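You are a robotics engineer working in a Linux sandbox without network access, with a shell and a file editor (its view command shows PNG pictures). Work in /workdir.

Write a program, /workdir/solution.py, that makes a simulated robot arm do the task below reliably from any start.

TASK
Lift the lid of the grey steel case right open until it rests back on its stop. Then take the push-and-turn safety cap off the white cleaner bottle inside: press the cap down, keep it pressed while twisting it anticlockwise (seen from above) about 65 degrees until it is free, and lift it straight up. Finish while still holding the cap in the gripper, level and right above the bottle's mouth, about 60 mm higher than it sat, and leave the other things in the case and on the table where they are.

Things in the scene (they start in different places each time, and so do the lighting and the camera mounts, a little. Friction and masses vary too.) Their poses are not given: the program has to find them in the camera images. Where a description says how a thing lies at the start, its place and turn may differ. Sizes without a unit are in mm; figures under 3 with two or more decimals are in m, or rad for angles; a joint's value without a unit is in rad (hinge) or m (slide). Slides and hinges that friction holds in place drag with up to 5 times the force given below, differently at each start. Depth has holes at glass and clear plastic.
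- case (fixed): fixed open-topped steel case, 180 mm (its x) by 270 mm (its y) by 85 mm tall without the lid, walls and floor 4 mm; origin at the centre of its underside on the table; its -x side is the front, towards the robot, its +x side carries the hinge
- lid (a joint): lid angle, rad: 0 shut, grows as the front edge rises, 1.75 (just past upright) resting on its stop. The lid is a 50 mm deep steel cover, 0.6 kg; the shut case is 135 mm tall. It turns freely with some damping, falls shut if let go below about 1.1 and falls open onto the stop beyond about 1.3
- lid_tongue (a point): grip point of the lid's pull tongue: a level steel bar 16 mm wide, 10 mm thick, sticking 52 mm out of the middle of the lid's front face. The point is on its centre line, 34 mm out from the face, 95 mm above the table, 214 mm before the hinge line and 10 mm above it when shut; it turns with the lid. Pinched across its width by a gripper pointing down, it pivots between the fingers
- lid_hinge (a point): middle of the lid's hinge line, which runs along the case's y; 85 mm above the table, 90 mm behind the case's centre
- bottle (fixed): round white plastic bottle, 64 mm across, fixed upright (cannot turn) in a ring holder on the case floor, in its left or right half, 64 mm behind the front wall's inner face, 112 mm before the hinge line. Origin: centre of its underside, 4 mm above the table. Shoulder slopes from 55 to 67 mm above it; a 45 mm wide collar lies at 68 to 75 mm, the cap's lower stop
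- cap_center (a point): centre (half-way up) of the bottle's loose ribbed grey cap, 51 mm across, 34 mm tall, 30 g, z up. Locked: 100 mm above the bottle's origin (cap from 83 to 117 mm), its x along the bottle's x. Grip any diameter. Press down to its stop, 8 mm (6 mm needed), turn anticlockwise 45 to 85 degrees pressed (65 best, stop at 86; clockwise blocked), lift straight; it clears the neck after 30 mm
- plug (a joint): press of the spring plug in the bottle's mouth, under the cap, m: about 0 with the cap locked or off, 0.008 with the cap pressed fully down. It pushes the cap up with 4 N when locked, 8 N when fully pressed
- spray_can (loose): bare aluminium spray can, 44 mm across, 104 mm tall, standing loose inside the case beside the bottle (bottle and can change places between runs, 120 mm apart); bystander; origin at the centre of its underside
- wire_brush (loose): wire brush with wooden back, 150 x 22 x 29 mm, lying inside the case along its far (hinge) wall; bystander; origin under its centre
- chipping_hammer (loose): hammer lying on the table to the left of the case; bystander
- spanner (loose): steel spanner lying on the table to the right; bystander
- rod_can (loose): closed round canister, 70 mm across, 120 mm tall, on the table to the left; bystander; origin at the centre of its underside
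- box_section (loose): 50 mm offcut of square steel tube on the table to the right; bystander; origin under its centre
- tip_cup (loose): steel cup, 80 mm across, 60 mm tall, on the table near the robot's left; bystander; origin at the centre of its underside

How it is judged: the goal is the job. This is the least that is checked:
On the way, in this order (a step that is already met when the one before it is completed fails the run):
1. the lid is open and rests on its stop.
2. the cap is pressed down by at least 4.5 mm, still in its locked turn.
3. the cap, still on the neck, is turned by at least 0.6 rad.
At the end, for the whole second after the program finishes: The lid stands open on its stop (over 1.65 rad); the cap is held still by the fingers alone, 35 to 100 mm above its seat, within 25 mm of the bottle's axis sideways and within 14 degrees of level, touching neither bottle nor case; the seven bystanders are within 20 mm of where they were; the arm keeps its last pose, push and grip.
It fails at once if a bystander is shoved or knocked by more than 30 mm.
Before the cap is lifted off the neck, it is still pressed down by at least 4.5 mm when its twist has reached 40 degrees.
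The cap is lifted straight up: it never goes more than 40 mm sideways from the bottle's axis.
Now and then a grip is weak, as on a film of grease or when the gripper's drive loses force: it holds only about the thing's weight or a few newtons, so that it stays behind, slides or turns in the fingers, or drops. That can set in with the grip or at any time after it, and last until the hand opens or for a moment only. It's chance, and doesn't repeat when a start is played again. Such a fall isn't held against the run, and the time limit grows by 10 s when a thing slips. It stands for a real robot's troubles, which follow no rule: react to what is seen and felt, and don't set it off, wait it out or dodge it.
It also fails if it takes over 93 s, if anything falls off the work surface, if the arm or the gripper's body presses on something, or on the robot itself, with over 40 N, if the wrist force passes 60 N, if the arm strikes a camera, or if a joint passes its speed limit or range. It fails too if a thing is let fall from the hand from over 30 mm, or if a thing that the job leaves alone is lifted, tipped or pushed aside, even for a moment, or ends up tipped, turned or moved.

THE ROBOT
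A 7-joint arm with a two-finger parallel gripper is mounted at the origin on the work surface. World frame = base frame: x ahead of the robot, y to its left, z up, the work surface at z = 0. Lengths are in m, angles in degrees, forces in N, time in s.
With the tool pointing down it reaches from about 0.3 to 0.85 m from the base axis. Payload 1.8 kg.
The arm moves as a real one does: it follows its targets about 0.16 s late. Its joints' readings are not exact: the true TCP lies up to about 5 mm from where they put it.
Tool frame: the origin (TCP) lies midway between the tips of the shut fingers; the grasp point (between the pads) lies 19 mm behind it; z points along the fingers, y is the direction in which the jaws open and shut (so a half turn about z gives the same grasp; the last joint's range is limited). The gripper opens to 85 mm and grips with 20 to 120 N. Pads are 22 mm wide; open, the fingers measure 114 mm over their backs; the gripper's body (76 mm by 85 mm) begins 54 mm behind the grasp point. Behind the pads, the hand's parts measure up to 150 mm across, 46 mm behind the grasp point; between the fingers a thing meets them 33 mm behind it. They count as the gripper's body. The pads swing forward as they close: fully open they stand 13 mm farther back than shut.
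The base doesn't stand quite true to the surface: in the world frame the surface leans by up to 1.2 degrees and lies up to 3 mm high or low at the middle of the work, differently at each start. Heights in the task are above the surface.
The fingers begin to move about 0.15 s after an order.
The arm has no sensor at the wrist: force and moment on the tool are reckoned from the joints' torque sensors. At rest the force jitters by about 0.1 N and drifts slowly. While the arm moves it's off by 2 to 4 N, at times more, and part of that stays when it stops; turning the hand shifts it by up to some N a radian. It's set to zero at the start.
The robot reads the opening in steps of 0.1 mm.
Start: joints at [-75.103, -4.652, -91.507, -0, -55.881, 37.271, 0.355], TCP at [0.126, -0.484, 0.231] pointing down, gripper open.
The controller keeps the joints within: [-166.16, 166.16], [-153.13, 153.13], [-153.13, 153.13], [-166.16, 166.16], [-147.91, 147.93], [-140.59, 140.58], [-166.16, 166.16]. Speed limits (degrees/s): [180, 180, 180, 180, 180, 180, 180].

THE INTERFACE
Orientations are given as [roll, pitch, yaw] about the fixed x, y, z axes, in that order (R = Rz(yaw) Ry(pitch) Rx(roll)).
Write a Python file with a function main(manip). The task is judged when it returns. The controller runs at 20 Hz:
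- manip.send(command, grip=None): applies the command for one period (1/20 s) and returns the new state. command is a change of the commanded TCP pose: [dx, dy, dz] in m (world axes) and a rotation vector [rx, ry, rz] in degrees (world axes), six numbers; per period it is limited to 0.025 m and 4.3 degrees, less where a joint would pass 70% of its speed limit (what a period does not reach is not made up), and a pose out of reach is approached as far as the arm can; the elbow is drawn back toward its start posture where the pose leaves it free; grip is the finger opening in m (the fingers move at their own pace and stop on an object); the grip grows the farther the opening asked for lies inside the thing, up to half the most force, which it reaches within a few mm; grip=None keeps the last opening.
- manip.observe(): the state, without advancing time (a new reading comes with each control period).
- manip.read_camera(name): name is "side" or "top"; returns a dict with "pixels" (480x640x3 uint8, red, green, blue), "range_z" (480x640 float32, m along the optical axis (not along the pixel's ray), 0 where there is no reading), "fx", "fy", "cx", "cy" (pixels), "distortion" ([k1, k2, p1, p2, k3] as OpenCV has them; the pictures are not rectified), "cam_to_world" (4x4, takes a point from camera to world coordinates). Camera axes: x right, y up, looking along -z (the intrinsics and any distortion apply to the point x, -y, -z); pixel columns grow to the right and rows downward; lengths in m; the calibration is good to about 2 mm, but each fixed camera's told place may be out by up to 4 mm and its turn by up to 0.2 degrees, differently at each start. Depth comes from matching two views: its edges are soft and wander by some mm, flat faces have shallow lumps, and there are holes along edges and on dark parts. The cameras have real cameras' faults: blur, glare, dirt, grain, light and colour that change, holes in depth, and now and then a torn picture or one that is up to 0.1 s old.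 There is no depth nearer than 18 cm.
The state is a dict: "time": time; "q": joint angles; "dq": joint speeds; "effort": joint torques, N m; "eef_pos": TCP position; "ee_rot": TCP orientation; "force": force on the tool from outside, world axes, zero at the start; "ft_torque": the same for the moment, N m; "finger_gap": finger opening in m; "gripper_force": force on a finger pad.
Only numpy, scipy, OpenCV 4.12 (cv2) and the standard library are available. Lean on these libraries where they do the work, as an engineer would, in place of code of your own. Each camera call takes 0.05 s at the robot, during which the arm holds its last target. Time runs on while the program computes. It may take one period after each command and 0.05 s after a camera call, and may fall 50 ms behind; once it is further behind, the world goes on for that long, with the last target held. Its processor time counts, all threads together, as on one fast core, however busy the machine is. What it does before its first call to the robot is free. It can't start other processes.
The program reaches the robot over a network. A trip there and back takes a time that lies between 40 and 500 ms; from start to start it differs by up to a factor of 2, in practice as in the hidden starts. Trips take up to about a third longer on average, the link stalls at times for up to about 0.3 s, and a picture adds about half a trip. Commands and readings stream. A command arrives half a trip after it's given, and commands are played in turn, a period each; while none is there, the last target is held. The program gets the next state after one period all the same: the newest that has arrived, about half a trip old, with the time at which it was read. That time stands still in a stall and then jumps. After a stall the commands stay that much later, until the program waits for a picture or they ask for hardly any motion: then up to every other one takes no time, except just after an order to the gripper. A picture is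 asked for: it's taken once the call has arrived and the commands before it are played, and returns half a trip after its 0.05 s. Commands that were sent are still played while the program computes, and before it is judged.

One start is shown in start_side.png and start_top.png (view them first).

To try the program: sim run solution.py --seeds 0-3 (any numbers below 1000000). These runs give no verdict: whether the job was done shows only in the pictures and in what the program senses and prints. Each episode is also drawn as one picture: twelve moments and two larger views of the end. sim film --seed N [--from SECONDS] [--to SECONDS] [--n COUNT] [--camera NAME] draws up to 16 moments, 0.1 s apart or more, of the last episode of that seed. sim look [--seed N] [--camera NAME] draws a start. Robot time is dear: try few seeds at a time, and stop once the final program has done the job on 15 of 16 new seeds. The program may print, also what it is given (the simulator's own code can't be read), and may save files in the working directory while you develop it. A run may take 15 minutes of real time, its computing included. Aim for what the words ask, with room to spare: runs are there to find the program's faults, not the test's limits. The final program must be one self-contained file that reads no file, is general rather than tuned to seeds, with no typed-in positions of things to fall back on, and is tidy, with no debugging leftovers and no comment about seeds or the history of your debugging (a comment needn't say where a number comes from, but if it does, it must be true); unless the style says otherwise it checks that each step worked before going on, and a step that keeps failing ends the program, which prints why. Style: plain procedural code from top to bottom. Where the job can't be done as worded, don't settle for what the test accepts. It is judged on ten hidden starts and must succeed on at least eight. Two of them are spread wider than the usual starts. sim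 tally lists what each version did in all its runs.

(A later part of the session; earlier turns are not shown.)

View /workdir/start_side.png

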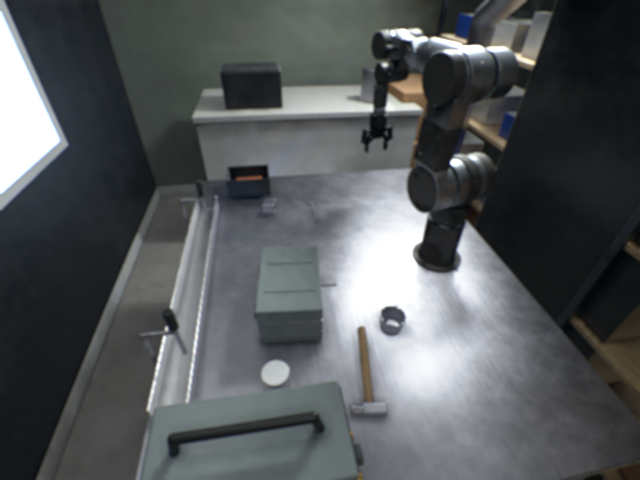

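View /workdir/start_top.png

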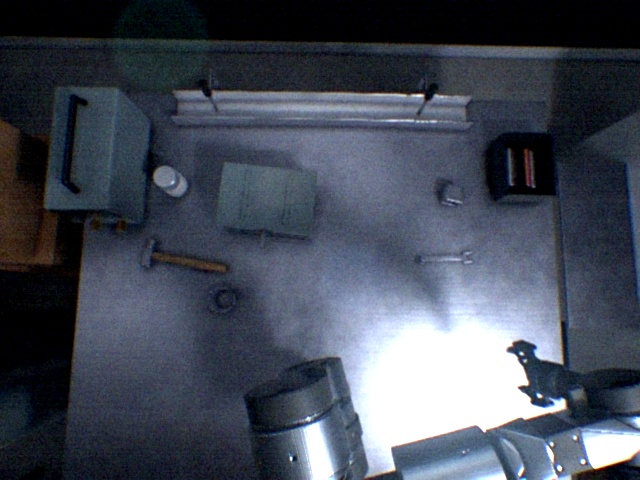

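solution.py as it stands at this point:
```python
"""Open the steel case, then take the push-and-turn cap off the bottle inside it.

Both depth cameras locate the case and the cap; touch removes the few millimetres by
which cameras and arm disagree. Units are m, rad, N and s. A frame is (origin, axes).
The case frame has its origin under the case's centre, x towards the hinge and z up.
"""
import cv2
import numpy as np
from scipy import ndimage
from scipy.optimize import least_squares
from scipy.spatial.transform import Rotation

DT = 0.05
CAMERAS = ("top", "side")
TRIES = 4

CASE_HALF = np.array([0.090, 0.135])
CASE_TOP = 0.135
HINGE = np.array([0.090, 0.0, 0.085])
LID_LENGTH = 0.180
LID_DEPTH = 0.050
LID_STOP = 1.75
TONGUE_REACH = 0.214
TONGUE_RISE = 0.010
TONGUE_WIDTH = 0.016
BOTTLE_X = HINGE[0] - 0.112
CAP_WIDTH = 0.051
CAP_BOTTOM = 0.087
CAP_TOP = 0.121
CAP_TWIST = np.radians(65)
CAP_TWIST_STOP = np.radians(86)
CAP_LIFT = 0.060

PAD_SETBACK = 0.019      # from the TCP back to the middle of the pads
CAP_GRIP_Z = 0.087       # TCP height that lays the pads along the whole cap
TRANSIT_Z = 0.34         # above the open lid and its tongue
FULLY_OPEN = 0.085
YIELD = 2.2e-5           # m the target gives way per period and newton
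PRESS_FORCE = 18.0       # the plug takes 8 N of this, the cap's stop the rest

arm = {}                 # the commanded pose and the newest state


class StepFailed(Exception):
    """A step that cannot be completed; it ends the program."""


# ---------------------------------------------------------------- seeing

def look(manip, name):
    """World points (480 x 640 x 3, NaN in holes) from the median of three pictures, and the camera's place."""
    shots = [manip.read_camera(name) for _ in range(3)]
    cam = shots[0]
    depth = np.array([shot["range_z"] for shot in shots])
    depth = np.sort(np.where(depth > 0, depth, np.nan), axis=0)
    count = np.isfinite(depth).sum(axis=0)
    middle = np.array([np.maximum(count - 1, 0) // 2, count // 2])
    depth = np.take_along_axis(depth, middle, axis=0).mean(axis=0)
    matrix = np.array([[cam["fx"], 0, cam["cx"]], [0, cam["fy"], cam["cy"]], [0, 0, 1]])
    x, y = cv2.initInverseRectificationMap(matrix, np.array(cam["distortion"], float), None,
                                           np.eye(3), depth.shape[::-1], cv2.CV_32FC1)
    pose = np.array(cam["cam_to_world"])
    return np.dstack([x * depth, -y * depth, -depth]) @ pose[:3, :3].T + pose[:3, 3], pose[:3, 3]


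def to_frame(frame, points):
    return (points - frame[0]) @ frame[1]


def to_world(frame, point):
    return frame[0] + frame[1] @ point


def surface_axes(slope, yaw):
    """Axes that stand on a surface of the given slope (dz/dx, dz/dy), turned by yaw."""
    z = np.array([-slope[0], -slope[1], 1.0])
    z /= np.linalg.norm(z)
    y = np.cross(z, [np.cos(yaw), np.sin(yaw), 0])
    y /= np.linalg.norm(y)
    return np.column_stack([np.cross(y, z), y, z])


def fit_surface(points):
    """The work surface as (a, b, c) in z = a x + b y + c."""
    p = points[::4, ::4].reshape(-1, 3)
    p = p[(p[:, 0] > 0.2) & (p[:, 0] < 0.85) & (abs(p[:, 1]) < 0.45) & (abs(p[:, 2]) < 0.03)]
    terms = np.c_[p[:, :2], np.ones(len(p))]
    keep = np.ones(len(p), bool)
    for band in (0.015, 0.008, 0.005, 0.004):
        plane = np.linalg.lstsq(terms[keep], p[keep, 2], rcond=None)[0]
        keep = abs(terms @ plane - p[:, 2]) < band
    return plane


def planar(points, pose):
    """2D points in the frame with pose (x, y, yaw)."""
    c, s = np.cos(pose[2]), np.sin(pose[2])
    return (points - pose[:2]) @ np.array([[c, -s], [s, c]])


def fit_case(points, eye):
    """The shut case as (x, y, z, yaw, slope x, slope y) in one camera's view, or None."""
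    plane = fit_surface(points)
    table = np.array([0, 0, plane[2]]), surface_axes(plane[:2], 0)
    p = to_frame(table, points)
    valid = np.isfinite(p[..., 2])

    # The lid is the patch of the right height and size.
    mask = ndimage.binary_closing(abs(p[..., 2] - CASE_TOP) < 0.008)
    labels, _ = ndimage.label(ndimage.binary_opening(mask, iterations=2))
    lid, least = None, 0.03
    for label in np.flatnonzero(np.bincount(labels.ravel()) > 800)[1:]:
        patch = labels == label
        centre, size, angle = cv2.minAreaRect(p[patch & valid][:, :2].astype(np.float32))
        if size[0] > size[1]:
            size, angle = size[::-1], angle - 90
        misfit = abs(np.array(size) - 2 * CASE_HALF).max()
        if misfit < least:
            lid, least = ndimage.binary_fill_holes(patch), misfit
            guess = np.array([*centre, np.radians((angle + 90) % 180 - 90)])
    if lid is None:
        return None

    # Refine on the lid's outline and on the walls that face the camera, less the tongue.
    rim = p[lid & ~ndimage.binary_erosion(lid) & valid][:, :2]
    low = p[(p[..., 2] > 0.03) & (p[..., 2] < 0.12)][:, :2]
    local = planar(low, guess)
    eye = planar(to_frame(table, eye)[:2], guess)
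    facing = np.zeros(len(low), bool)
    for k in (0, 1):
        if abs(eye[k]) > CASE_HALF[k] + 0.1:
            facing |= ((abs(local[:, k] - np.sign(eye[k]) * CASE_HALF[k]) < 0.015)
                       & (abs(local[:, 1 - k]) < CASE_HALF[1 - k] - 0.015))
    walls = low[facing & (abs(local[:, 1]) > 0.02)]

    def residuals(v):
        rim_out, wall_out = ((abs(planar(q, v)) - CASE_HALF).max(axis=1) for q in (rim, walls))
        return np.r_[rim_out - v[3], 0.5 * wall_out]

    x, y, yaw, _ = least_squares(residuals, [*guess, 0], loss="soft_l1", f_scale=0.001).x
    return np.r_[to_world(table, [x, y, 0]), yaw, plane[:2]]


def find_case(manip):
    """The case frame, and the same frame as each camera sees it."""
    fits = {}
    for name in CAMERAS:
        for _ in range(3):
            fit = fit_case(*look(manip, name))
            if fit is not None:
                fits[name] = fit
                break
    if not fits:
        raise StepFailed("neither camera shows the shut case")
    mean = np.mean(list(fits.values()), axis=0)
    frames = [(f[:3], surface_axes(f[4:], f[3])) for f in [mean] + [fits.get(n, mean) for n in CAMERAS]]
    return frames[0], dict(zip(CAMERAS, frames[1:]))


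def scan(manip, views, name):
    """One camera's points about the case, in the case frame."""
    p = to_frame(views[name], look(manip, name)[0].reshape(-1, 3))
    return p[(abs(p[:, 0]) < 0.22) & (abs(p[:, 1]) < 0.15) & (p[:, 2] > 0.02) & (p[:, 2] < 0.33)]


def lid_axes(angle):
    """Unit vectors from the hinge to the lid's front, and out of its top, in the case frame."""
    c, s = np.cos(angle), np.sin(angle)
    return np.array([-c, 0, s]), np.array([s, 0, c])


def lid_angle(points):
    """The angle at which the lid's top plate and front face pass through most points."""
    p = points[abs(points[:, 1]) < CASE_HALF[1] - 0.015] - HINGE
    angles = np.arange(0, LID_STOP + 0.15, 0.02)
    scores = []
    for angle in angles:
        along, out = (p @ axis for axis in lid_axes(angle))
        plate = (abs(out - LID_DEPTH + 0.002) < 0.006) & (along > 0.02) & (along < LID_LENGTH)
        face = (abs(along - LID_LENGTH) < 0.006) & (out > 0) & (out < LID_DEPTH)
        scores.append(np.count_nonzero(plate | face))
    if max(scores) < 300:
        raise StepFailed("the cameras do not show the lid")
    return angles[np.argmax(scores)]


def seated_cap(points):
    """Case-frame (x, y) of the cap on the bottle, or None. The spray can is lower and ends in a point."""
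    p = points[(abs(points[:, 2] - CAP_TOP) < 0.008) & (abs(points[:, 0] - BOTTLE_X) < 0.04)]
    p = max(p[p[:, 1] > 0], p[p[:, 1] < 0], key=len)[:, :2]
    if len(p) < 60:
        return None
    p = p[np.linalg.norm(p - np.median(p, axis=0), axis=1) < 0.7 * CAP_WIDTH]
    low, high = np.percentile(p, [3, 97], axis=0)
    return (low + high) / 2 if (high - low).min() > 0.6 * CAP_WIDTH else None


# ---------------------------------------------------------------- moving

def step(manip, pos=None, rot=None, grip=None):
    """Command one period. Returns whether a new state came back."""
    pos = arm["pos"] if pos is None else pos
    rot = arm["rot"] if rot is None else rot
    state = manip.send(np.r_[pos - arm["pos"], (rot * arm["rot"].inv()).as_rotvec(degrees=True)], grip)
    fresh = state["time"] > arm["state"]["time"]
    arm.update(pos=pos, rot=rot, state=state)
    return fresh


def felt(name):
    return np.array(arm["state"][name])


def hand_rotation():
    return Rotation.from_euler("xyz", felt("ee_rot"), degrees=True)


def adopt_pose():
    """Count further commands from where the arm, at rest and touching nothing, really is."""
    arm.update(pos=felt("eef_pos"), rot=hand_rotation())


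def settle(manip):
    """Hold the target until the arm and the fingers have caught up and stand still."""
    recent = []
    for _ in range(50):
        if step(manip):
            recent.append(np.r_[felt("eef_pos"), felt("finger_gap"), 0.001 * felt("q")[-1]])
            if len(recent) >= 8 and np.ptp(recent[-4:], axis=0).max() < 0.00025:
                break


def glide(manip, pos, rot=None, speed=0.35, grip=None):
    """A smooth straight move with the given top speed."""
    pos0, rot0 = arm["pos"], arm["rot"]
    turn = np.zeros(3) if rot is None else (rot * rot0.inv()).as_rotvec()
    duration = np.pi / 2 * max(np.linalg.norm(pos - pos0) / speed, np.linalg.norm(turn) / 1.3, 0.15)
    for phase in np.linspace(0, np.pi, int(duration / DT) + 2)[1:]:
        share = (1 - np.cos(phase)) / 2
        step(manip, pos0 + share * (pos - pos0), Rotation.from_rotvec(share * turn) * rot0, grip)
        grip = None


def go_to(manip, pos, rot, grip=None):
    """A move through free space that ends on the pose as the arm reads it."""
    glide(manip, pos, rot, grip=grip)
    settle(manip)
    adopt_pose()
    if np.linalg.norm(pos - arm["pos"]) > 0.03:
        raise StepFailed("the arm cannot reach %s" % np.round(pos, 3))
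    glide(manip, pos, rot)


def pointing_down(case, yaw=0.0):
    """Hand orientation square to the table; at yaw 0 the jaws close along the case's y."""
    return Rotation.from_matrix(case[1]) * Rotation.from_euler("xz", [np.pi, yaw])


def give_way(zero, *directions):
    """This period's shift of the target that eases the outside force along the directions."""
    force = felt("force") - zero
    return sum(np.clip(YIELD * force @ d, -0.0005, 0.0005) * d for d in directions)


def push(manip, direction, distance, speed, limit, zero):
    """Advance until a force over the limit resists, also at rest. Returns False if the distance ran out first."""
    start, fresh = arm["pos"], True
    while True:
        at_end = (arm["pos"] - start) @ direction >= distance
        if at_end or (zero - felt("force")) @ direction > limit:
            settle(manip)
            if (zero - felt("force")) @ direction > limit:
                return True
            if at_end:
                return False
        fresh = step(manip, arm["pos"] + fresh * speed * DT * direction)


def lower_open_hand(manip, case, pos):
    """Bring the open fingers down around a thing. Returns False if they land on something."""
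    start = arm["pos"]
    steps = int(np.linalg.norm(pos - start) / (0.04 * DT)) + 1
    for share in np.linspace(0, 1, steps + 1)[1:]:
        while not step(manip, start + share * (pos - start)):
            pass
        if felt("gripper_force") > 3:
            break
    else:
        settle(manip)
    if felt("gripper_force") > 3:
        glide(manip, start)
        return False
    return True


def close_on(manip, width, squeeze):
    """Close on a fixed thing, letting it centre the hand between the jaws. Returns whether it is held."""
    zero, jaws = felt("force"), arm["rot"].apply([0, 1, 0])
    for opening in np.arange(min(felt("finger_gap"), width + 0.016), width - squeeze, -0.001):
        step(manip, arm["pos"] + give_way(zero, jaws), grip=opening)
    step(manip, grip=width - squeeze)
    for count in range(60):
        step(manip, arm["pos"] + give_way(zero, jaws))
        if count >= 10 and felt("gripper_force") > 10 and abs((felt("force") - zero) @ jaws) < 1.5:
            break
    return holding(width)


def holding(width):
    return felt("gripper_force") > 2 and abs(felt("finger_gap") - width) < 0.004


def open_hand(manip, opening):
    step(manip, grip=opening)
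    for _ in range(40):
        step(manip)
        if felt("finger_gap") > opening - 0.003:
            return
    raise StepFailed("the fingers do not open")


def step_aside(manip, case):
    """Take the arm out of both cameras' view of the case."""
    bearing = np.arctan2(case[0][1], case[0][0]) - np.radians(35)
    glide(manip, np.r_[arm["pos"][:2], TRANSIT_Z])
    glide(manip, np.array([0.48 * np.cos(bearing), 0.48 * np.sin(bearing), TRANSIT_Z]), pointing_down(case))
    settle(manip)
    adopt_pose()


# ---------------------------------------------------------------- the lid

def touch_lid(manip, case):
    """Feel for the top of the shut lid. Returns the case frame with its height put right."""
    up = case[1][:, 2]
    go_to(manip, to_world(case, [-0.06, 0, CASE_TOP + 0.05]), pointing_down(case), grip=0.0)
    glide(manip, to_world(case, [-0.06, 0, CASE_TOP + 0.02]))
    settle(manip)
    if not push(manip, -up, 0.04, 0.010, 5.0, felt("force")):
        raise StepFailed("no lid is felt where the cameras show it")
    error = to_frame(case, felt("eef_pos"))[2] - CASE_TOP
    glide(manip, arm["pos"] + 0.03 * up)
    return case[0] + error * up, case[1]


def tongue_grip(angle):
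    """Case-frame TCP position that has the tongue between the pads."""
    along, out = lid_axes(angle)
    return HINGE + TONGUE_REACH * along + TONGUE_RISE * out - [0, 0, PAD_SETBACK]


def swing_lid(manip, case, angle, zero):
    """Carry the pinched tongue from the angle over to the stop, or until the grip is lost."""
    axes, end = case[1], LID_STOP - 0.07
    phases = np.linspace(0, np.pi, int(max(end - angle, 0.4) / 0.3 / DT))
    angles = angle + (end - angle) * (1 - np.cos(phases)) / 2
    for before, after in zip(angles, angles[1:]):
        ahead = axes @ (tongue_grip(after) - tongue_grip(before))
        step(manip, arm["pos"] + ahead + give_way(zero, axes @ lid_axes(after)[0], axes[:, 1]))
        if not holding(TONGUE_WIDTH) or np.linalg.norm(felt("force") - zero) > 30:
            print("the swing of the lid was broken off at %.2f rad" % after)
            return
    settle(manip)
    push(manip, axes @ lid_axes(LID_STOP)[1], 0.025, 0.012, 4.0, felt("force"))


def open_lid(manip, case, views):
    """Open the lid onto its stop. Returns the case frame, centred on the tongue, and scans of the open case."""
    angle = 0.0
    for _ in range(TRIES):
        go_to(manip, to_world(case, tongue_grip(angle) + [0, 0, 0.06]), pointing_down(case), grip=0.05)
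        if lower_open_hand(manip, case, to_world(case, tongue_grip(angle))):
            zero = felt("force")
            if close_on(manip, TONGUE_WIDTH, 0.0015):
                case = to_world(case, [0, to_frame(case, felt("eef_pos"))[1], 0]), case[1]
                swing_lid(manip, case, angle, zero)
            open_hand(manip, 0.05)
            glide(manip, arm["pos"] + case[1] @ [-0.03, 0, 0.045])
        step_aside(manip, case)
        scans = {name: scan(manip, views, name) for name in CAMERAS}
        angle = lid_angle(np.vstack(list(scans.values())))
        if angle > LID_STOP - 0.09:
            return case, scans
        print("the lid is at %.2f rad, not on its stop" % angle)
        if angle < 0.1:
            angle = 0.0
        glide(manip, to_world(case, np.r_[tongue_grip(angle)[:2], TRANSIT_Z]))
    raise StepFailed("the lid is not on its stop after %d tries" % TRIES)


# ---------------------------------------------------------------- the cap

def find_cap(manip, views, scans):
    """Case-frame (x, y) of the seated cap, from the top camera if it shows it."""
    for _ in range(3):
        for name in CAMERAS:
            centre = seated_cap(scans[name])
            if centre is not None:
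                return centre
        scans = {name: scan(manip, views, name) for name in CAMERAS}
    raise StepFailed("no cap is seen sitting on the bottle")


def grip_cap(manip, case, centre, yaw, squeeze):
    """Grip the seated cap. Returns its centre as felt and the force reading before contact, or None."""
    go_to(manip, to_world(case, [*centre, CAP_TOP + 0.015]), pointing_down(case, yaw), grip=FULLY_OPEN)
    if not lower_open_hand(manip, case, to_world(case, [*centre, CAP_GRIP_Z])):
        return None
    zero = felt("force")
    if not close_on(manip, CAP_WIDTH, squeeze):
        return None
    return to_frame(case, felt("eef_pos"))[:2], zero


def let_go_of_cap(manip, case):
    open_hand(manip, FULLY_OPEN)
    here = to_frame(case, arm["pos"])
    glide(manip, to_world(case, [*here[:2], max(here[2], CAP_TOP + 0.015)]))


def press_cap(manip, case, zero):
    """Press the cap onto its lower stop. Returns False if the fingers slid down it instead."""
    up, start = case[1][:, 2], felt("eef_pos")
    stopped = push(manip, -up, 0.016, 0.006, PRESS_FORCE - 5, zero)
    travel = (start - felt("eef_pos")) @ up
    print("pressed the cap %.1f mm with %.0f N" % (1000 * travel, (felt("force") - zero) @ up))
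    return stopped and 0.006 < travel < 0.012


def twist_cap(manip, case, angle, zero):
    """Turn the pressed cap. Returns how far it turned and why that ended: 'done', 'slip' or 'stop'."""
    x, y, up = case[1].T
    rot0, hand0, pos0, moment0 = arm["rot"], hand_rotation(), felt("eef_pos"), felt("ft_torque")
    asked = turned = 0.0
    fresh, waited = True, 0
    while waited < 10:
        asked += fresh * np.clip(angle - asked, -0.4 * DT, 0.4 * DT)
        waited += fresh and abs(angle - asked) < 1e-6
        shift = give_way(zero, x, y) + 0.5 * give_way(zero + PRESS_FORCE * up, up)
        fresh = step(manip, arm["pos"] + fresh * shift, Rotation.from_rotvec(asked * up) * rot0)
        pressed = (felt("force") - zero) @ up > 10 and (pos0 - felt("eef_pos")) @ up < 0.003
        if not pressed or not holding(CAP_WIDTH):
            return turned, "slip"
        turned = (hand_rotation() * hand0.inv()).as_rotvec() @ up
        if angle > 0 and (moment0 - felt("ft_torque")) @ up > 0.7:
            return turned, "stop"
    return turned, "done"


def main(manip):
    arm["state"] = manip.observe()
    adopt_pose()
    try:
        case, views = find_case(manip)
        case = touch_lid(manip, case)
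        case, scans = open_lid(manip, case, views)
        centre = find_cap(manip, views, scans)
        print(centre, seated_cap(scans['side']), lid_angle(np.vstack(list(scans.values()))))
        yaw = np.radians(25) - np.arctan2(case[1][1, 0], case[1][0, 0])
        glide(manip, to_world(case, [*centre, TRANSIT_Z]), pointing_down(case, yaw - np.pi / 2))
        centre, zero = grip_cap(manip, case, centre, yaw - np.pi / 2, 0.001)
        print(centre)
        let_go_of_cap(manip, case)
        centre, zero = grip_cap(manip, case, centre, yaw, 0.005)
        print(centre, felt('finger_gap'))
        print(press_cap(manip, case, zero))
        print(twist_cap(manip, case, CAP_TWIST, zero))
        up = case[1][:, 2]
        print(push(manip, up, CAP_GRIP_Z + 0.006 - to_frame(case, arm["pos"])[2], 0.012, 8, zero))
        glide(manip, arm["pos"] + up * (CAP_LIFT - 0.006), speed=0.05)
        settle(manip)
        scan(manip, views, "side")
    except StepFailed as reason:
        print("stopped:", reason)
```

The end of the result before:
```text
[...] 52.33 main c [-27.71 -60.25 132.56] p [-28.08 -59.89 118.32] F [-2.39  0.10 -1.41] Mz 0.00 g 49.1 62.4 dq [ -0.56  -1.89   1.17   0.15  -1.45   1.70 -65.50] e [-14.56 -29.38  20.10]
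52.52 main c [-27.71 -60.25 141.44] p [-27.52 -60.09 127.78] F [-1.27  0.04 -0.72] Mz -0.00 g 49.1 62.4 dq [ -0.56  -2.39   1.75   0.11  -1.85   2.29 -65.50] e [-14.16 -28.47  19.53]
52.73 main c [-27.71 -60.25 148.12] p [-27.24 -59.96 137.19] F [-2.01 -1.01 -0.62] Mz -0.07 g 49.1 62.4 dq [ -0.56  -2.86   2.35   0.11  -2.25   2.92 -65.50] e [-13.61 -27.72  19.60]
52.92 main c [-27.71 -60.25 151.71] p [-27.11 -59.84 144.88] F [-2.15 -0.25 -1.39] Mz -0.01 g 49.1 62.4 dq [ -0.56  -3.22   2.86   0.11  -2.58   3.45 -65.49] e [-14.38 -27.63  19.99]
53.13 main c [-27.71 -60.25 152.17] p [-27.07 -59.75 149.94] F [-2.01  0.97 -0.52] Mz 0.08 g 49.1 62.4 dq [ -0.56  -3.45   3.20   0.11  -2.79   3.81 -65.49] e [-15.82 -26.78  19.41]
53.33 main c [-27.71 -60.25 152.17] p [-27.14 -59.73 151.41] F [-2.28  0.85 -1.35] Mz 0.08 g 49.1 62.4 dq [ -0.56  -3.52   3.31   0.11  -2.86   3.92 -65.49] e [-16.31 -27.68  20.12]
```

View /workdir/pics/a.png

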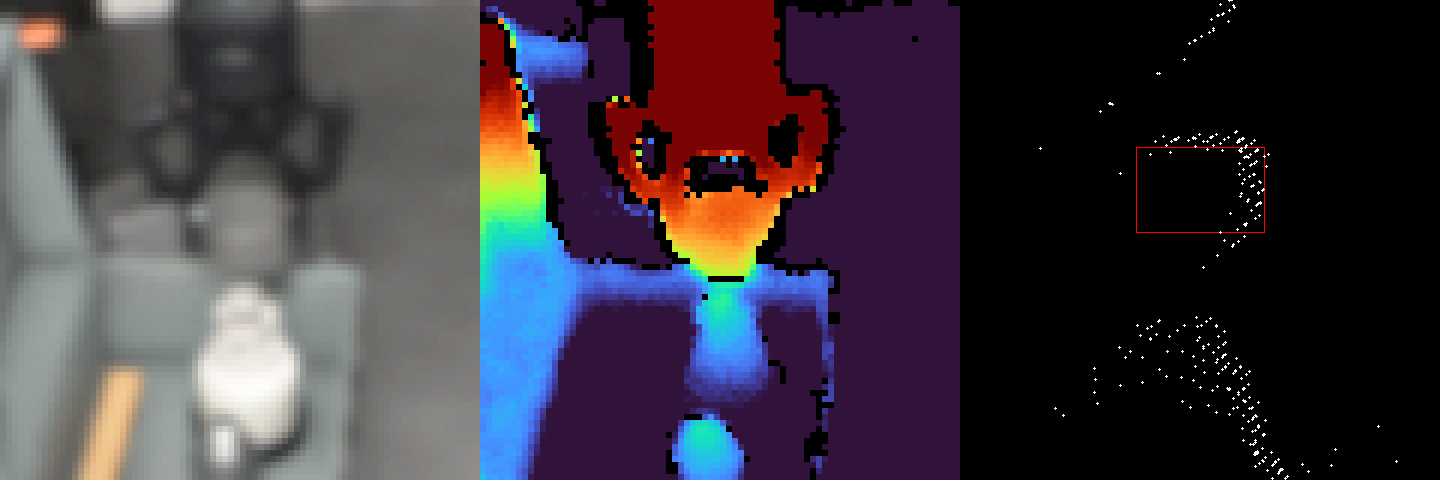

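```bash
cd /workdir; python - <<'E'
s=open('solution.py').read()
def rep(a,b):
    global s
    assert s.count(a)==1,a
    s=s.replace(a,b)
rep('''TRIES = 4
''','''LID_TRIES = 4
CAP_TRIES = 5
''')
rep("range(TRIES)","range(LID_TRIES)"); rep('% TRIES','% LID_TRIES')
rep('''CAP_BOTTOM = 0.087
''','')
rep('''CAP_TWIST = ''','''CAP_TRAVEL = 0.008
CAP_TWIST = ''')
rep('''PRESS_FORCE = 18.0 ''','''DEAD_BAND = 3.0          # smaller forces are left alone: the joints stick and the reading drifts
PRESS_FORCE = 20.0 ''')
rep("YIELD = 2.2e-5 ","YIELD = 3.0e-5 ")
rep('''    force = felt("force") - zero
    return sum(np.clip(YIELD * force @ d, -0.0005, 0.0005) * d for d in directions)
''','''    force = np.array(directions) @ (felt("force") - zero)
    excess = force - np.clip(force, -DEAD_BAND, DEAD_BAND)
    return np.clip(YIELD * excess, -0.0005, 0.0005) @ np.array(directions)
''')
rep('''    for count in range(60):
        step(manip, arm["pos"] + give_way(zero, jaws))
        if count >= 10 and felt("gripper_force") > 10 and abs((felt("force") - zero) @ jaws) < 1.5:
            break
''','''    waited = 0
    for _ in range(50):
        waited += step(manip, arm["pos"] + give_way(zero, jaws))
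        if waited >= 10 and holding(width) and abs((felt("force") - zero) @ jaws) < DEAD_BAND + 2:
            break
''')
rep('''def holding(width):
    return felt("gripper_force") > 2 and abs(felt("finger_gap") - width) < 0.004


''','')
rep('''def close_on(''','''def holding(width):
    return felt("gripper_force") > 0.1 and abs(felt("finger_gap") - width) < 0.004


def close_on(''')
rep("LID_STOP - 0.07","LID_STOP - 0.05"); rep("0.025, 0.012, 4.0","0.022, 0.009, 4.0")
rep('''

# ---------------------------------------------------------------- moving''','''

def held_cap_top(points, hand, jaws):
    """Height of the top of the cap between the fingers, or None. The TCP and the jaws' direction are in the case frame."""
    p = points - hand
    between = (abs(p @ jaws) < 0.012) & (np.hypot(p[:, 0], p[:, 1]) < 0.035) & (p[:, 2] < 0.045)
    heights = points[between & (points[:, 2] > CAP_TOP + 0.005), 2]
    return np.percentile(heights, 80) if len(heights) > 25 else None


# ---------------------------------------------------------------- moving''')
i=s.index('def grip_cap(')
s=s[:i]+'''def grip_cap(manip, case, centre, yaw, squeeze):
    """Grip the seated cap. Returns whether it is held, its centre as felt, and the force reading before contact."""
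    go_to(manip, to_world(case, [*centre, CAP_TOP + 0.015]), pointing_down(case, yaw), grip=FULLY_OPEN)
    clear = lower_open_hand(manip, case, to_world(case, [*centre, CAP_GRIP_Z]))
    zero = felt("force")
    if clear and close_on(manip, CAP_WIDTH, squeeze):
        return True, to_frame(case, felt("eef_pos"))[:2], zero
    print("the fingers did not close on the cap")
    return False, centre, zero


def let_go_of_cap(manip, case, zero):
    """Ease the plug's spring, so that it cannot throw the cap, then open the hand and raise it clear."""
    pressed = CAP_GRIP_Z - to_frame(case, arm["pos"])[2]
    if pressed > 0.002:
        push(manip, case[1][:, 2], pressed, 0.012, 2.0, zero)
    open_hand(manip, FULLY_OPEN)
    here = to_frame(case, arm["pos"])
    glide(manip, to_world(case, [*here[:2], max(here[2], CAP_TOP + 0.015)]), speed=0.15)


def press_cap(manip, case, zero):
    """Press the cap onto its lower stop. Returns False if it sticks or the fingers slide down it."""
    up = case[1][:, 2]
    stopped = push(manip, -up, 0.016, 0.006, PRESS_FORCE - 6, zero)
    travel = CAP_GRIP_Z - to_frame(case, felt("eef_pos"))[2]
    print("pressed %.1f mm with %.0f N" % (1000 * travel, (felt("force") - zero) @ up))
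    return stopped and abs(travel - CAP_TRAVEL) < 0.003


def twist_cap(manip, case, angle, zero):
    """Turn the cap, keeping it pressed. Returns how far it turned and why that ended: "done", "slip" or "stop"."""
    x, y, up = case[1].T
    rot0, hand0, pos0, moment0 = arm["rot"], hand_rotation(), felt("eef_pos"), felt("ft_torque")
    asked = turned = 0.0
    fresh, waited = True, 0
    while waited < 8:
        asked += fresh * np.clip(angle - asked, -0.4 * DT, 0.4 * DT)
        waited += fresh and abs(angle - asked) < 1e-6
        shift = give_way(zero, x, y) + give_way(zero + PRESS_FORCE * up, up)
        fresh = step(manip, arm["pos"] + fresh * shift, Rotation.from_rotvec(asked * up) * rot0)
        pressed = (felt("force") - zero) @ up > PRESS_FORCE / 2 and (pos0 - felt("eef_pos")) @ up < 0.003
        if not pressed or not holding(CAP_WIDTH):
            return turned, "slip"
        turned = (hand_rotation() * hand0.inv()).as_rotvec() @ up
        if angle > 0 and (moment0 - felt("ft_torque")) @ up > 0.7:
            return turned, "stop"
    return turned, "done"


def lift_cap(manip, case, views, seat, zero):
    """Lift the cap from its seat (a TCP height) and check that it came. Returns "held", "locked" or "lost"."""
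    up = case[1][:, 2]
    axis = to_frame(case, felt("eef_pos"))[:2]
    height = to_frame(case, arm["pos"])[2]
    glide(manip, to_world(case, [*axis, height]))
    if push(manip, up, seat + 0.007 - height, 0.012, 9.0, zero):
        return "locked"

    # If the cap slides a little in the fingers, the hand rises by as much.
    slid = 0.0
    while slid < 0.018:
        glide(manip, to_world(case, [*axis, seat + CAP_LIFT + slid]), speed=0.05)
        settle(manip)
        jaws = hand_rotation().apply([0, 1, 0]) @ case[1]
        top = held_cap_top(scan(manip, views, "side"), to_frame(case, felt("eef_pos")), jaws)
        step(manip)
        if not holding(CAP_WIDTH):
            return "lost"
        if top is None:
            print("the side camera does not show the cap; the fingers feel it")
            return "held"
        print("the cap is seen %.0f mm above its seat" % (1000 * (top - CAP_TOP)))
        shortfall = CAP_TOP + CAP_LIFT - top
        if shortfall < 0.007:
            return "held"
        slid += shortfall

    # It hangs by its rim: set it back on the bottle for a new grip.
    push(manip, -up, to_frame(case, arm["pos"])[2] - seat - slid, 0.015, 5.0, felt("force"))
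    return "lost"


def take_cap(manip, case, views, centre):
    """Unlock the cap and lift it off, gripping anew after a slip."""
    # The twist ends with the jaws along the world's x, so the side camera sees between them.
    end_yaw = np.pi / 2 - np.arctan2(case[1][1, 0], case[1][0, 0])

    # A light grip across the working one centres the hand along the pads as well.
    across = end_yaw - CAP_TWIST - np.pi / 2
    glide(manip, to_world(case, [*centre, TRANSIT_Z]), pointing_down(case, across))
    _, centre, zero = grip_cap(manip, case, centre, across, 0.0015)

    to_turn = CAP_TWIST
    for _ in range(CAP_TRIES):
        let_go_of_cap(manip, case, zero)
        gripped, centre, zero = grip_cap(manip, case, centre, end_yaw - to_turn, 0.005)
        if not gripped:
            continue
        seat = CAP_GRIP_Z
        if to_turn > 0:
            if not press_cap(manip, case, zero):
                continue
            seat = to_frame(case, felt("eef_pos"))[2] + CAP_TRAVEL
            turned, ending = twist_cap(manip, case, to_turn, zero)
            print("turned %.0f degrees: %s" % (np.degrees(turned), ending))
            to_turn -= turned
            if ending == "stop" and to_turn < CAP_TWIST / 2:
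                to_turn = 0.0
                _, ending = twist_cap(manip, case, CAP_TWIST - CAP_TWIST_STOP, zero)
            if to_turn < np.radians(6):
                to_turn = 0.0
            if ending != "done":
                continue
        result = lift_cap(manip, case, views, seat, zero)
        if result == "held":
            return
        print("on lifting, the cap was", result)
        if result == "locked":
            to_turn = np.radians(30)
            glide(manip, to_world(case, [*centre, seat]))
        else:
            open_hand(manip, FULLY_OPEN)
            if seated_cap(scan(manip, views, "side")) is None:
                step_aside(manip, case)
                find_cap(manip, views, {name: scan(manip, views, name) for name in CAMERAS})
                glide(manip, to_world(case, [*centre, TRANSIT_Z]))
    let_go_of_cap(manip, case, zero)
    raise StepFailed("the cap is not off after %d tries" % CAP_TRIES)


def main(manip):
    arm["state"] = manip.observe()
    adopt_pose()
    try:
        case, views = find_case(manip)
        case = touch_lid(manip, case)
        case, scans = open_lid(manip, case, views)
        take_cap(manip, case, views, find_cap(manip, views, scans))
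        print("done: the lid is open and the cap is held above the bottle")
    except StepFailed as reason:
        print("stopped:", reason)
'''
rep("def lower_open_hand(manip, case, pos)","def lower_open_hand(manip, pos)")
s=s.replace("lower_open_hand(manip, case, ","lower_open_hand(manip, ")
rep('''            return case, scans
''','''            print("the lid is open at %.2f rad" % angle)
            return case, scans
''')
open('solution.py','w').write(s)
E
cat > kin.py <<'E'
import pickle,glob,numpy as np
Q=[];P=[]
for f in glob.glob('data/[er]*'):
    L,A=pickle.load(open(f,'rb')); Q+=[l['q'] for l in L];P+=[l['eef_pos'] for l in L]
Q=np.radians(Q);P=np.array(P)
a1=Q[:,1];a2=a1-Q[:,2];a3=a2-Q[:,4]; a4=a3+Q[:,5]
r=np.hypot(P[:,0],P[:,1]);o=np.ones(len(r))
S=lambda a:np.r_[np.sin(a),np.cos(a)]; C=lambda a:np.r_[np.cos(a),-np.sin(a)]
M=np.c_[S(a1),S(a2),S(a3),C(a1),C(a2),C(a3),np.r_[o,0*o],np.r_[0*o,o]]
w,res,*_=np.linalg.lstsq(M,np.r_[r,P[:,2]],rcond=None);print(w.round(3),np.sqrt(res/len(M)))
Lm=np.hypot(w[:3],w[3:6]).sum()
for z in(.1,.29,.34):print(z,w[6]+np.sqrt(Lm**2-(z-w[7])**2))
E
python kin.py
cat solution.py wrap.py > dev.py; sim run dev.py --seeds 3-6
```

```text
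[ 0.32   0.453  0.131 -0.003 -0.007  0.01   0.005 -0.009] [0.00105865]
0.1 0.9030758381059961
0.29 0.8587888534082376
0.34 0.8395896654634945
seed 3: ran (56.69 s, 0.23 s of it while the program computed)
  peaks (forces smoothed over 0.04 s; joint_speed as a share of its limit): {'wrist_N': 33.73, 'joint_speed': 0.57}
  printed:
    the lid is open at 1.76 rad
    pressed 6.8 mm with 21 N
    turned 65 degrees: done
    the cap is seen 58 mm above its seat
    done: the lid is open and the cap is held above the bottle
    data/r_5439.pkl case [ 0.544 -0.138  0.001] 2.3
seed 4: ran (55.03 s, 0.2 s of it while the program computed)
  peaks (forces smoothed over 0.04 s; joint_speed as a share of its limit): {'wrist_N': 33.41, 'joint_speed': 0.51}
  printed:
    the lid is open at 1.76 rad
    pressed 8.2 mm with 20 N
    turned 64 degrees: done
    the cap is seen 59 mm above its seat
    done: the lid is open and the cap is held above the bottle
    data/r_5955.pkl case [ 0.596  0.079 -0.003] -12.2
seed 5: ran (55.01 s, 0.15 s of it while the program computed)
  peaks (forces smoothed over 0.04 s; joint_speed as a share of its limit): {'wrist_N': 35.94, 'joint_speed': 0.51}
  printed:
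    the lid is open at 1.74 rad
    pressed 7.4 mm with 21 N
    turned 65 degrees: done
    the cap is seen 63 mm above its seat
    done: the lid is open and the cap is held above the bottle
    data/r_5820.pkl case [ 0.582 -0.001 -0.001] -6.2
seed 6: ran (69.15 s, 0.2 s of it while the program computed)
  peaks (forces smoothed over 0.04 s; joint_speed as a share of its limit): {'wrist_N': 35.68, 'joint_speed': 0.54}
  printed:
    the lid is open at 1.76 rad
    pressed 17.4 mm with 1 N
    pressed 9.7 mm with 23 N
    turned 64 degrees: done
    the cap is seen 57 mm above its seat
    done: the lid is open and the cap is held above the bottle
    data/r_5578.pkl case [ 0.558 -0.048  0.002] -3.7
seed 3 drawn, picture: /workdir/pics/film_10_3.png
seed 4 drawn, picture: /workdir/pics/film_10_4.png
seed 5 drawn, picture: /workdir/pics/film_10_5.png
seed 6 drawn, picture: /workdir/pics/film_10_6.png
4 run
```

```bash
cd /workdir; cat > pk.py <<'E'
import pickle,sys,numpy as np,itertools
for f in sys.argv[1:]:
    L,A=pickle.load(open(f,'rb')); out=[]
    for t,g in itertools.groupby(L,lambda l:l['tag']):
        g=list(g);F=np.array([l['force'] for l in g])@A['X']; m=np.linalg.norm(F,axis=1).max()
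        if t=='twist_cap': out.append('twist Fz %.0f..%.0f lat %.0f Mz %.2f'%(F[:,2].min(),F[:,2].max(),np.hypot(F[:,0],F[:,1]).max(),np.ptp([l['ft_torque'][2] for l in g])))
        elif m>11: out.append('%s %.0f'%(t,m))
    print(f,'%.0fs'%L[-1]['time'],'; '.join(out))
E
python pk.py data/r_{5439,5955,5820,5578}.pkl; python plot.py data/r_5578.pkl 28; cp pics/a.png pics/b.png; python plot.py data/r_5820.pkl 28
```

View /workdir/pics/b.png

View /workdir/pics/a.png

```text
data/r_5439.pkl 55s touch_lid 20; open_lid 20; swing_lid 14; open_hand 15; press_cap 22; twist Fz 18..22 lat 7 Mz 0.13; lift_cap 34
data/r_5955.pkl 54s touch_lid 18; swing_lid 12; press_cap 20; twist Fz 17..20 lat 7 Mz 0.27; lift_cap 34
data/r_5820.pkl 54s touch_lid 17; open_lid 13; swing_lid 17; open_hand 17; press_cap 23; twist Fz 20..24 lat 6 Mz 0.47; lift_cap 37
data/r_5578.pkl 68s touch_lid 17; open_lid 17; swing_lid 17; open_hand 17; close_on 12; press_cap 24; twist Fz 20..24 lat 11 Mz 0.70; lift_cap 37
```

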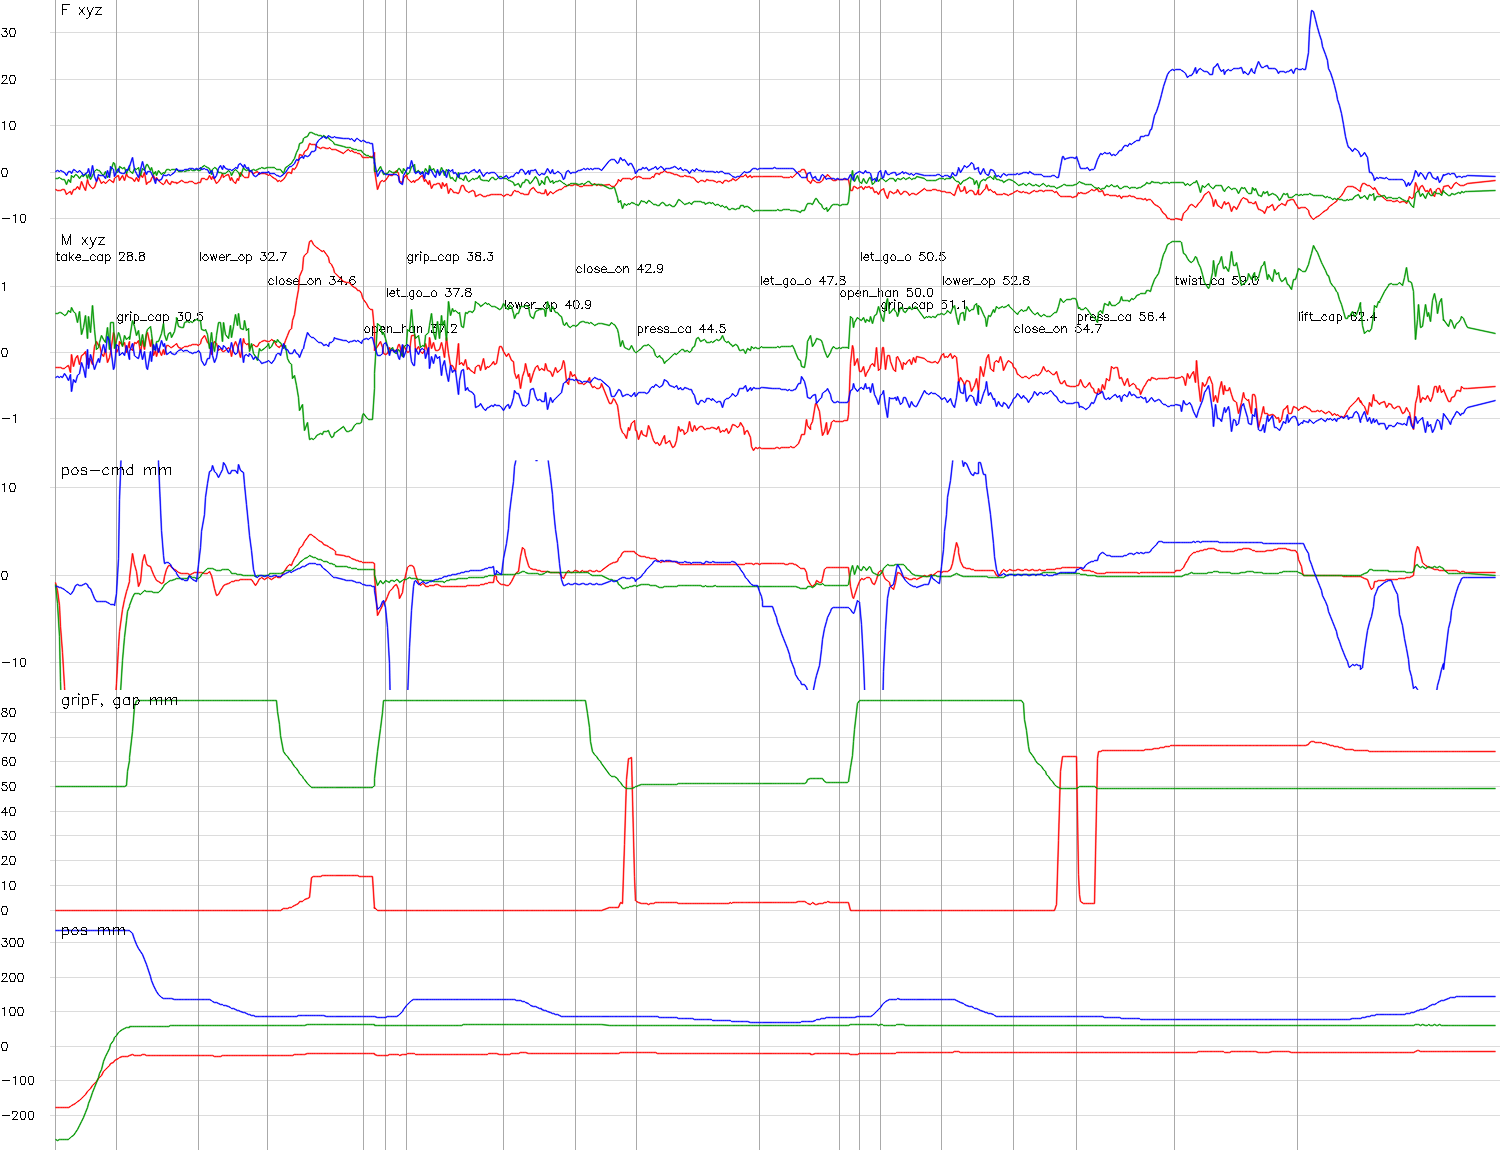

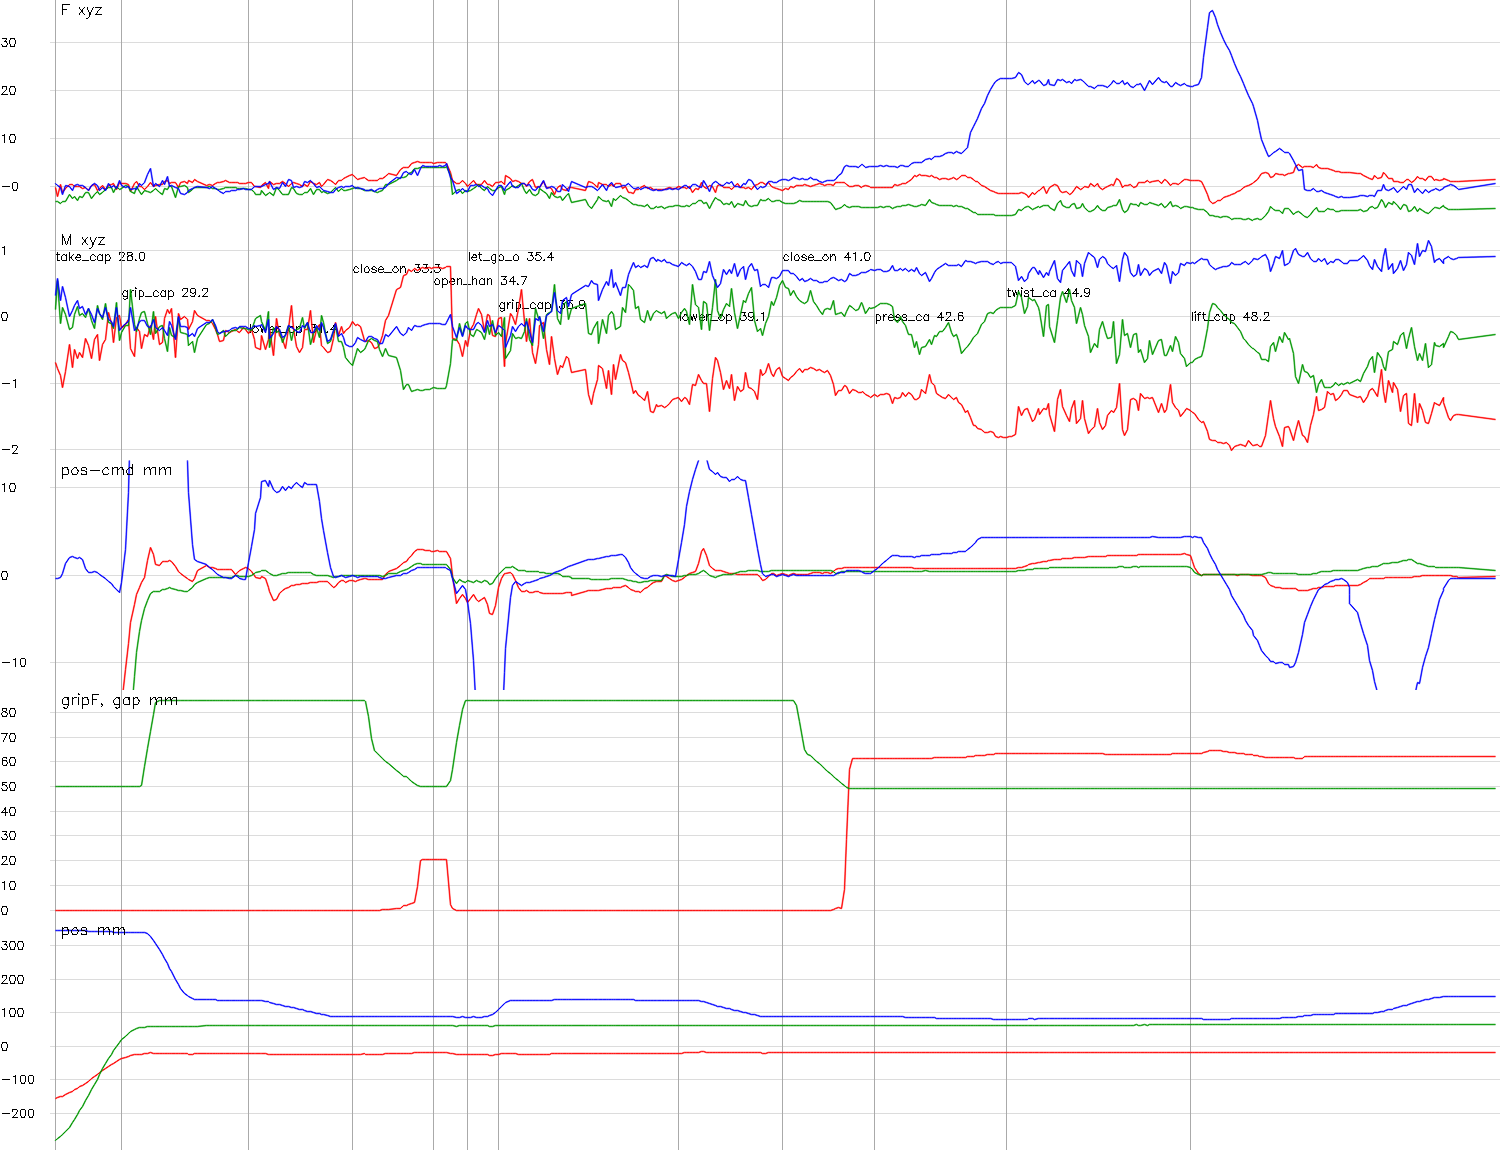

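```bash
cd /workdir; python - <<'E'
s=open('solution.py').read()
def rep(a,b):
    global s
    assert s.count(a)==1,a
    s=s.replace(a,b)
rep('''def push(manip, direction, distance, speed, limit, zero):
    """Advance until a force over the limit resists, also at rest. Returns False if the distance ran out first."""
    start, fresh = arm["pos"], True
    while True:
''','''def push(manip, direction, distance, speed, limit, zero, carry_on=lambda: True):
    """Advance while carry_on() holds. Returns whether a force over the limit, still there at rest, was met in time."""
    start, fresh = arm["pos"], True
    while carry_on():
''')
rep('''fresh * speed * DT * direction)
''','''fresh * speed * DT * direction)
    return False
''')
rep('''def let_go_of_cap(''','''def firm_on_cap():
    return holding(CAP_WIDTH) and felt("gripper_force") > 20


def let_go_of_cap(''')
rep("PRESS_FORCE - 6, zero)","PRESS_FORCE - 6, zero, firm_on_cap)")
rep("Returns False if it sticks or the fingers slide down it.","Returns False if it sticks or the grip gives.")
rep("if not pressed or not holding(CAP_WIDTH):","if not pressed or not firm_on_cap():")
rep("@ up > 0.7:","@ up > 1.2:")
i=s.index('def lift_cap(');j=s.index('def take_cap(')
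s=s[:i]+'''def lift_cap(manip, case, views, seat, zero):
    """Lift the cap from its seat (a TCP height) and check that it came. Returns "held", "locked" or "slipping"."""
    *axis, height = to_frame(case, felt("eef_pos"))
    glide(manip, to_world(case, [*axis, height + 0.001]))
    if push(manip, case[1][:, 2], seat + 0.006 - height, 0.012, 9.0, zero):
        glide(manip, to_world(case, [*axis, seat]))
        return "locked"

    # If the cap slides a little in the fingers, the hand rises by as much.
    slid = 0.0
    while firm_on_cap() and slid < 0.018:
        glide(manip, to_world(case, [*axis, seat + CAP_LIFT + slid]), speed=0.05)
        settle(manip)
        jaws = hand_rotation().apply([0, 1, 0]) @ case[1]
        top = held_cap_top(scan(manip, views, "side"), to_frame(case, felt("eef_pos")), jaws)
        step(manip)
        if top is None:
            print("the side camera shows no cap between the fingers")
            shortfall = 0.0
        else:
            print("the cap is seen %.0f mm above its seat" % (1000 * (top - CAP_TOP)))
            shortfall = max(CAP_TOP + CAP_LIFT - top, 0.0)
        if shortfall < 0.007 and firm_on_cap():
            return "held"
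        slid += shortfall

    # A cap that is held weakly or only by its rim goes back on the bottle for a new grip.
    if holding(CAP_WIDTH):
        push(manip, -case[1][:, 2], to_frame(case, arm["pos"])[2] - seat - slid, 0.02, 7.0, felt("force"))
    return "slipping"


'''+s[j:]
rep('''            glide(manip, to_world(case, [*centre, seat]))
        else:
            open_hand(manip, FULLY_OPEN)
            if seated_cap(scan(manip, views, "side")) is None:
                step_aside(manip, case)
                find_cap(manip, views, {name: scan(manip, views, name) for name in CAMERAS})
                glide(manip, to_world(case, [*centre, TRANSIT_Z]))
''','''            continue
        let_go_of_cap(manip, case, zero)
        if seated_cap(scan(manip, views, "side")) is None:
            step_aside(manip, case)
            find_cap(manip, views, {name: scan(manip, views, name) for name in CAMERAS})
            glide(manip, to_world(case, [*centre, TRANSIT_Z]))
''')
open('solution.py','w').write(s)
E
cat > f_head.py <<'E'

_F={'n':{},'done':set()}
def _once(k,cond):
    if cond and k not in _F['done']:
        _F['done'].add(k); print('INJECT',k,arm['state']['time']); return True
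def _z(): return arm['state']['eef_pos'][2]
E
cat > f1.py <<'E'
def FAULT(tag,c,grip):
    n=_F['n'][tag]=_F['n'].get(tag,0)+1
    if _once('twist',tag=='twist_cap' and n==22): grip=.0512
    if _once('weaktop',tag=='lift_cap' and _z()>.135): grip=.0503
    return c,grip
E
cat > f2.py <<'E'
def FAULT(tag,c,grip):
    n=_F['n'][tag]=_F['n'].get(tag,0)+1
    if _once('lid',tag=='swing_lid' and n==50): grip=.0165
    if _once('drop',tag=='lift_cap' and _z()>.135): grip=.053
    return c,grip
E
cat solution.py wrap.py f_head.py f1.py > dev1.py; cat solution.py wrap.py f_head.py f2.py > dev2.py; sim run dev1.py --seeds 7; sim run dev2.py --seeds 8
```

```text
seed 7: ran (83.23 s, 0.13 s of it while the program computed)
  peaks (forces smoothed over 0.04 s; joint_speed as a share of its limit): {'wrist_N': 27.28, 'joint_speed': 0.59}
  printed:
    the lid is open at 1.76 rad
    pressed 8.6 mm with 23 N
    INJECT twist 45.5333
    turned 24 degrees: slip
    pressed 3.1 mm with 22 N
    pressed 2.3 mm with 25 N
    pressed 2.5 mm with 21 N
    pressed 2.9 mm with 21 N
    stopped: the cap is not off after 5 tries
    data/r_5826.pkl case [0.583 0.08  0.003] -7.7
seed 7 drawn, picture: /workdir/pics/film_11_7.png
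1 run
seed 8: ran (80.24 s, 0.12 s of it while the program computed)
  peaks (forces smoothed over 0.04 s; joint_speed as a share of its limit): {'wrist_N': 22.99, 'joint_speed': 0.58}
  printed:
    INJECT lid 16.9
    the swing of the lid was broken off at 0.83 rad
    the lid is at 0.02 rad, not on its stop
    the lid is open at 1.74 rad
    pressed 7.4 mm with 21 N
    turned 65 degrees: done
    INJECT drop 66.4167
    the side camera shows no cap between the fingers
    on lifting, the cap was slipping
    the cap is seen 62 mm above its seat
    done: the lid is open and the cap is held above the bottle
    data/r_5472.pkl case [ 0.547  0.039 -0.001] 8.3
seed 8 drawn, picture: /workdir/pics/film_12_8.png
1 run
```

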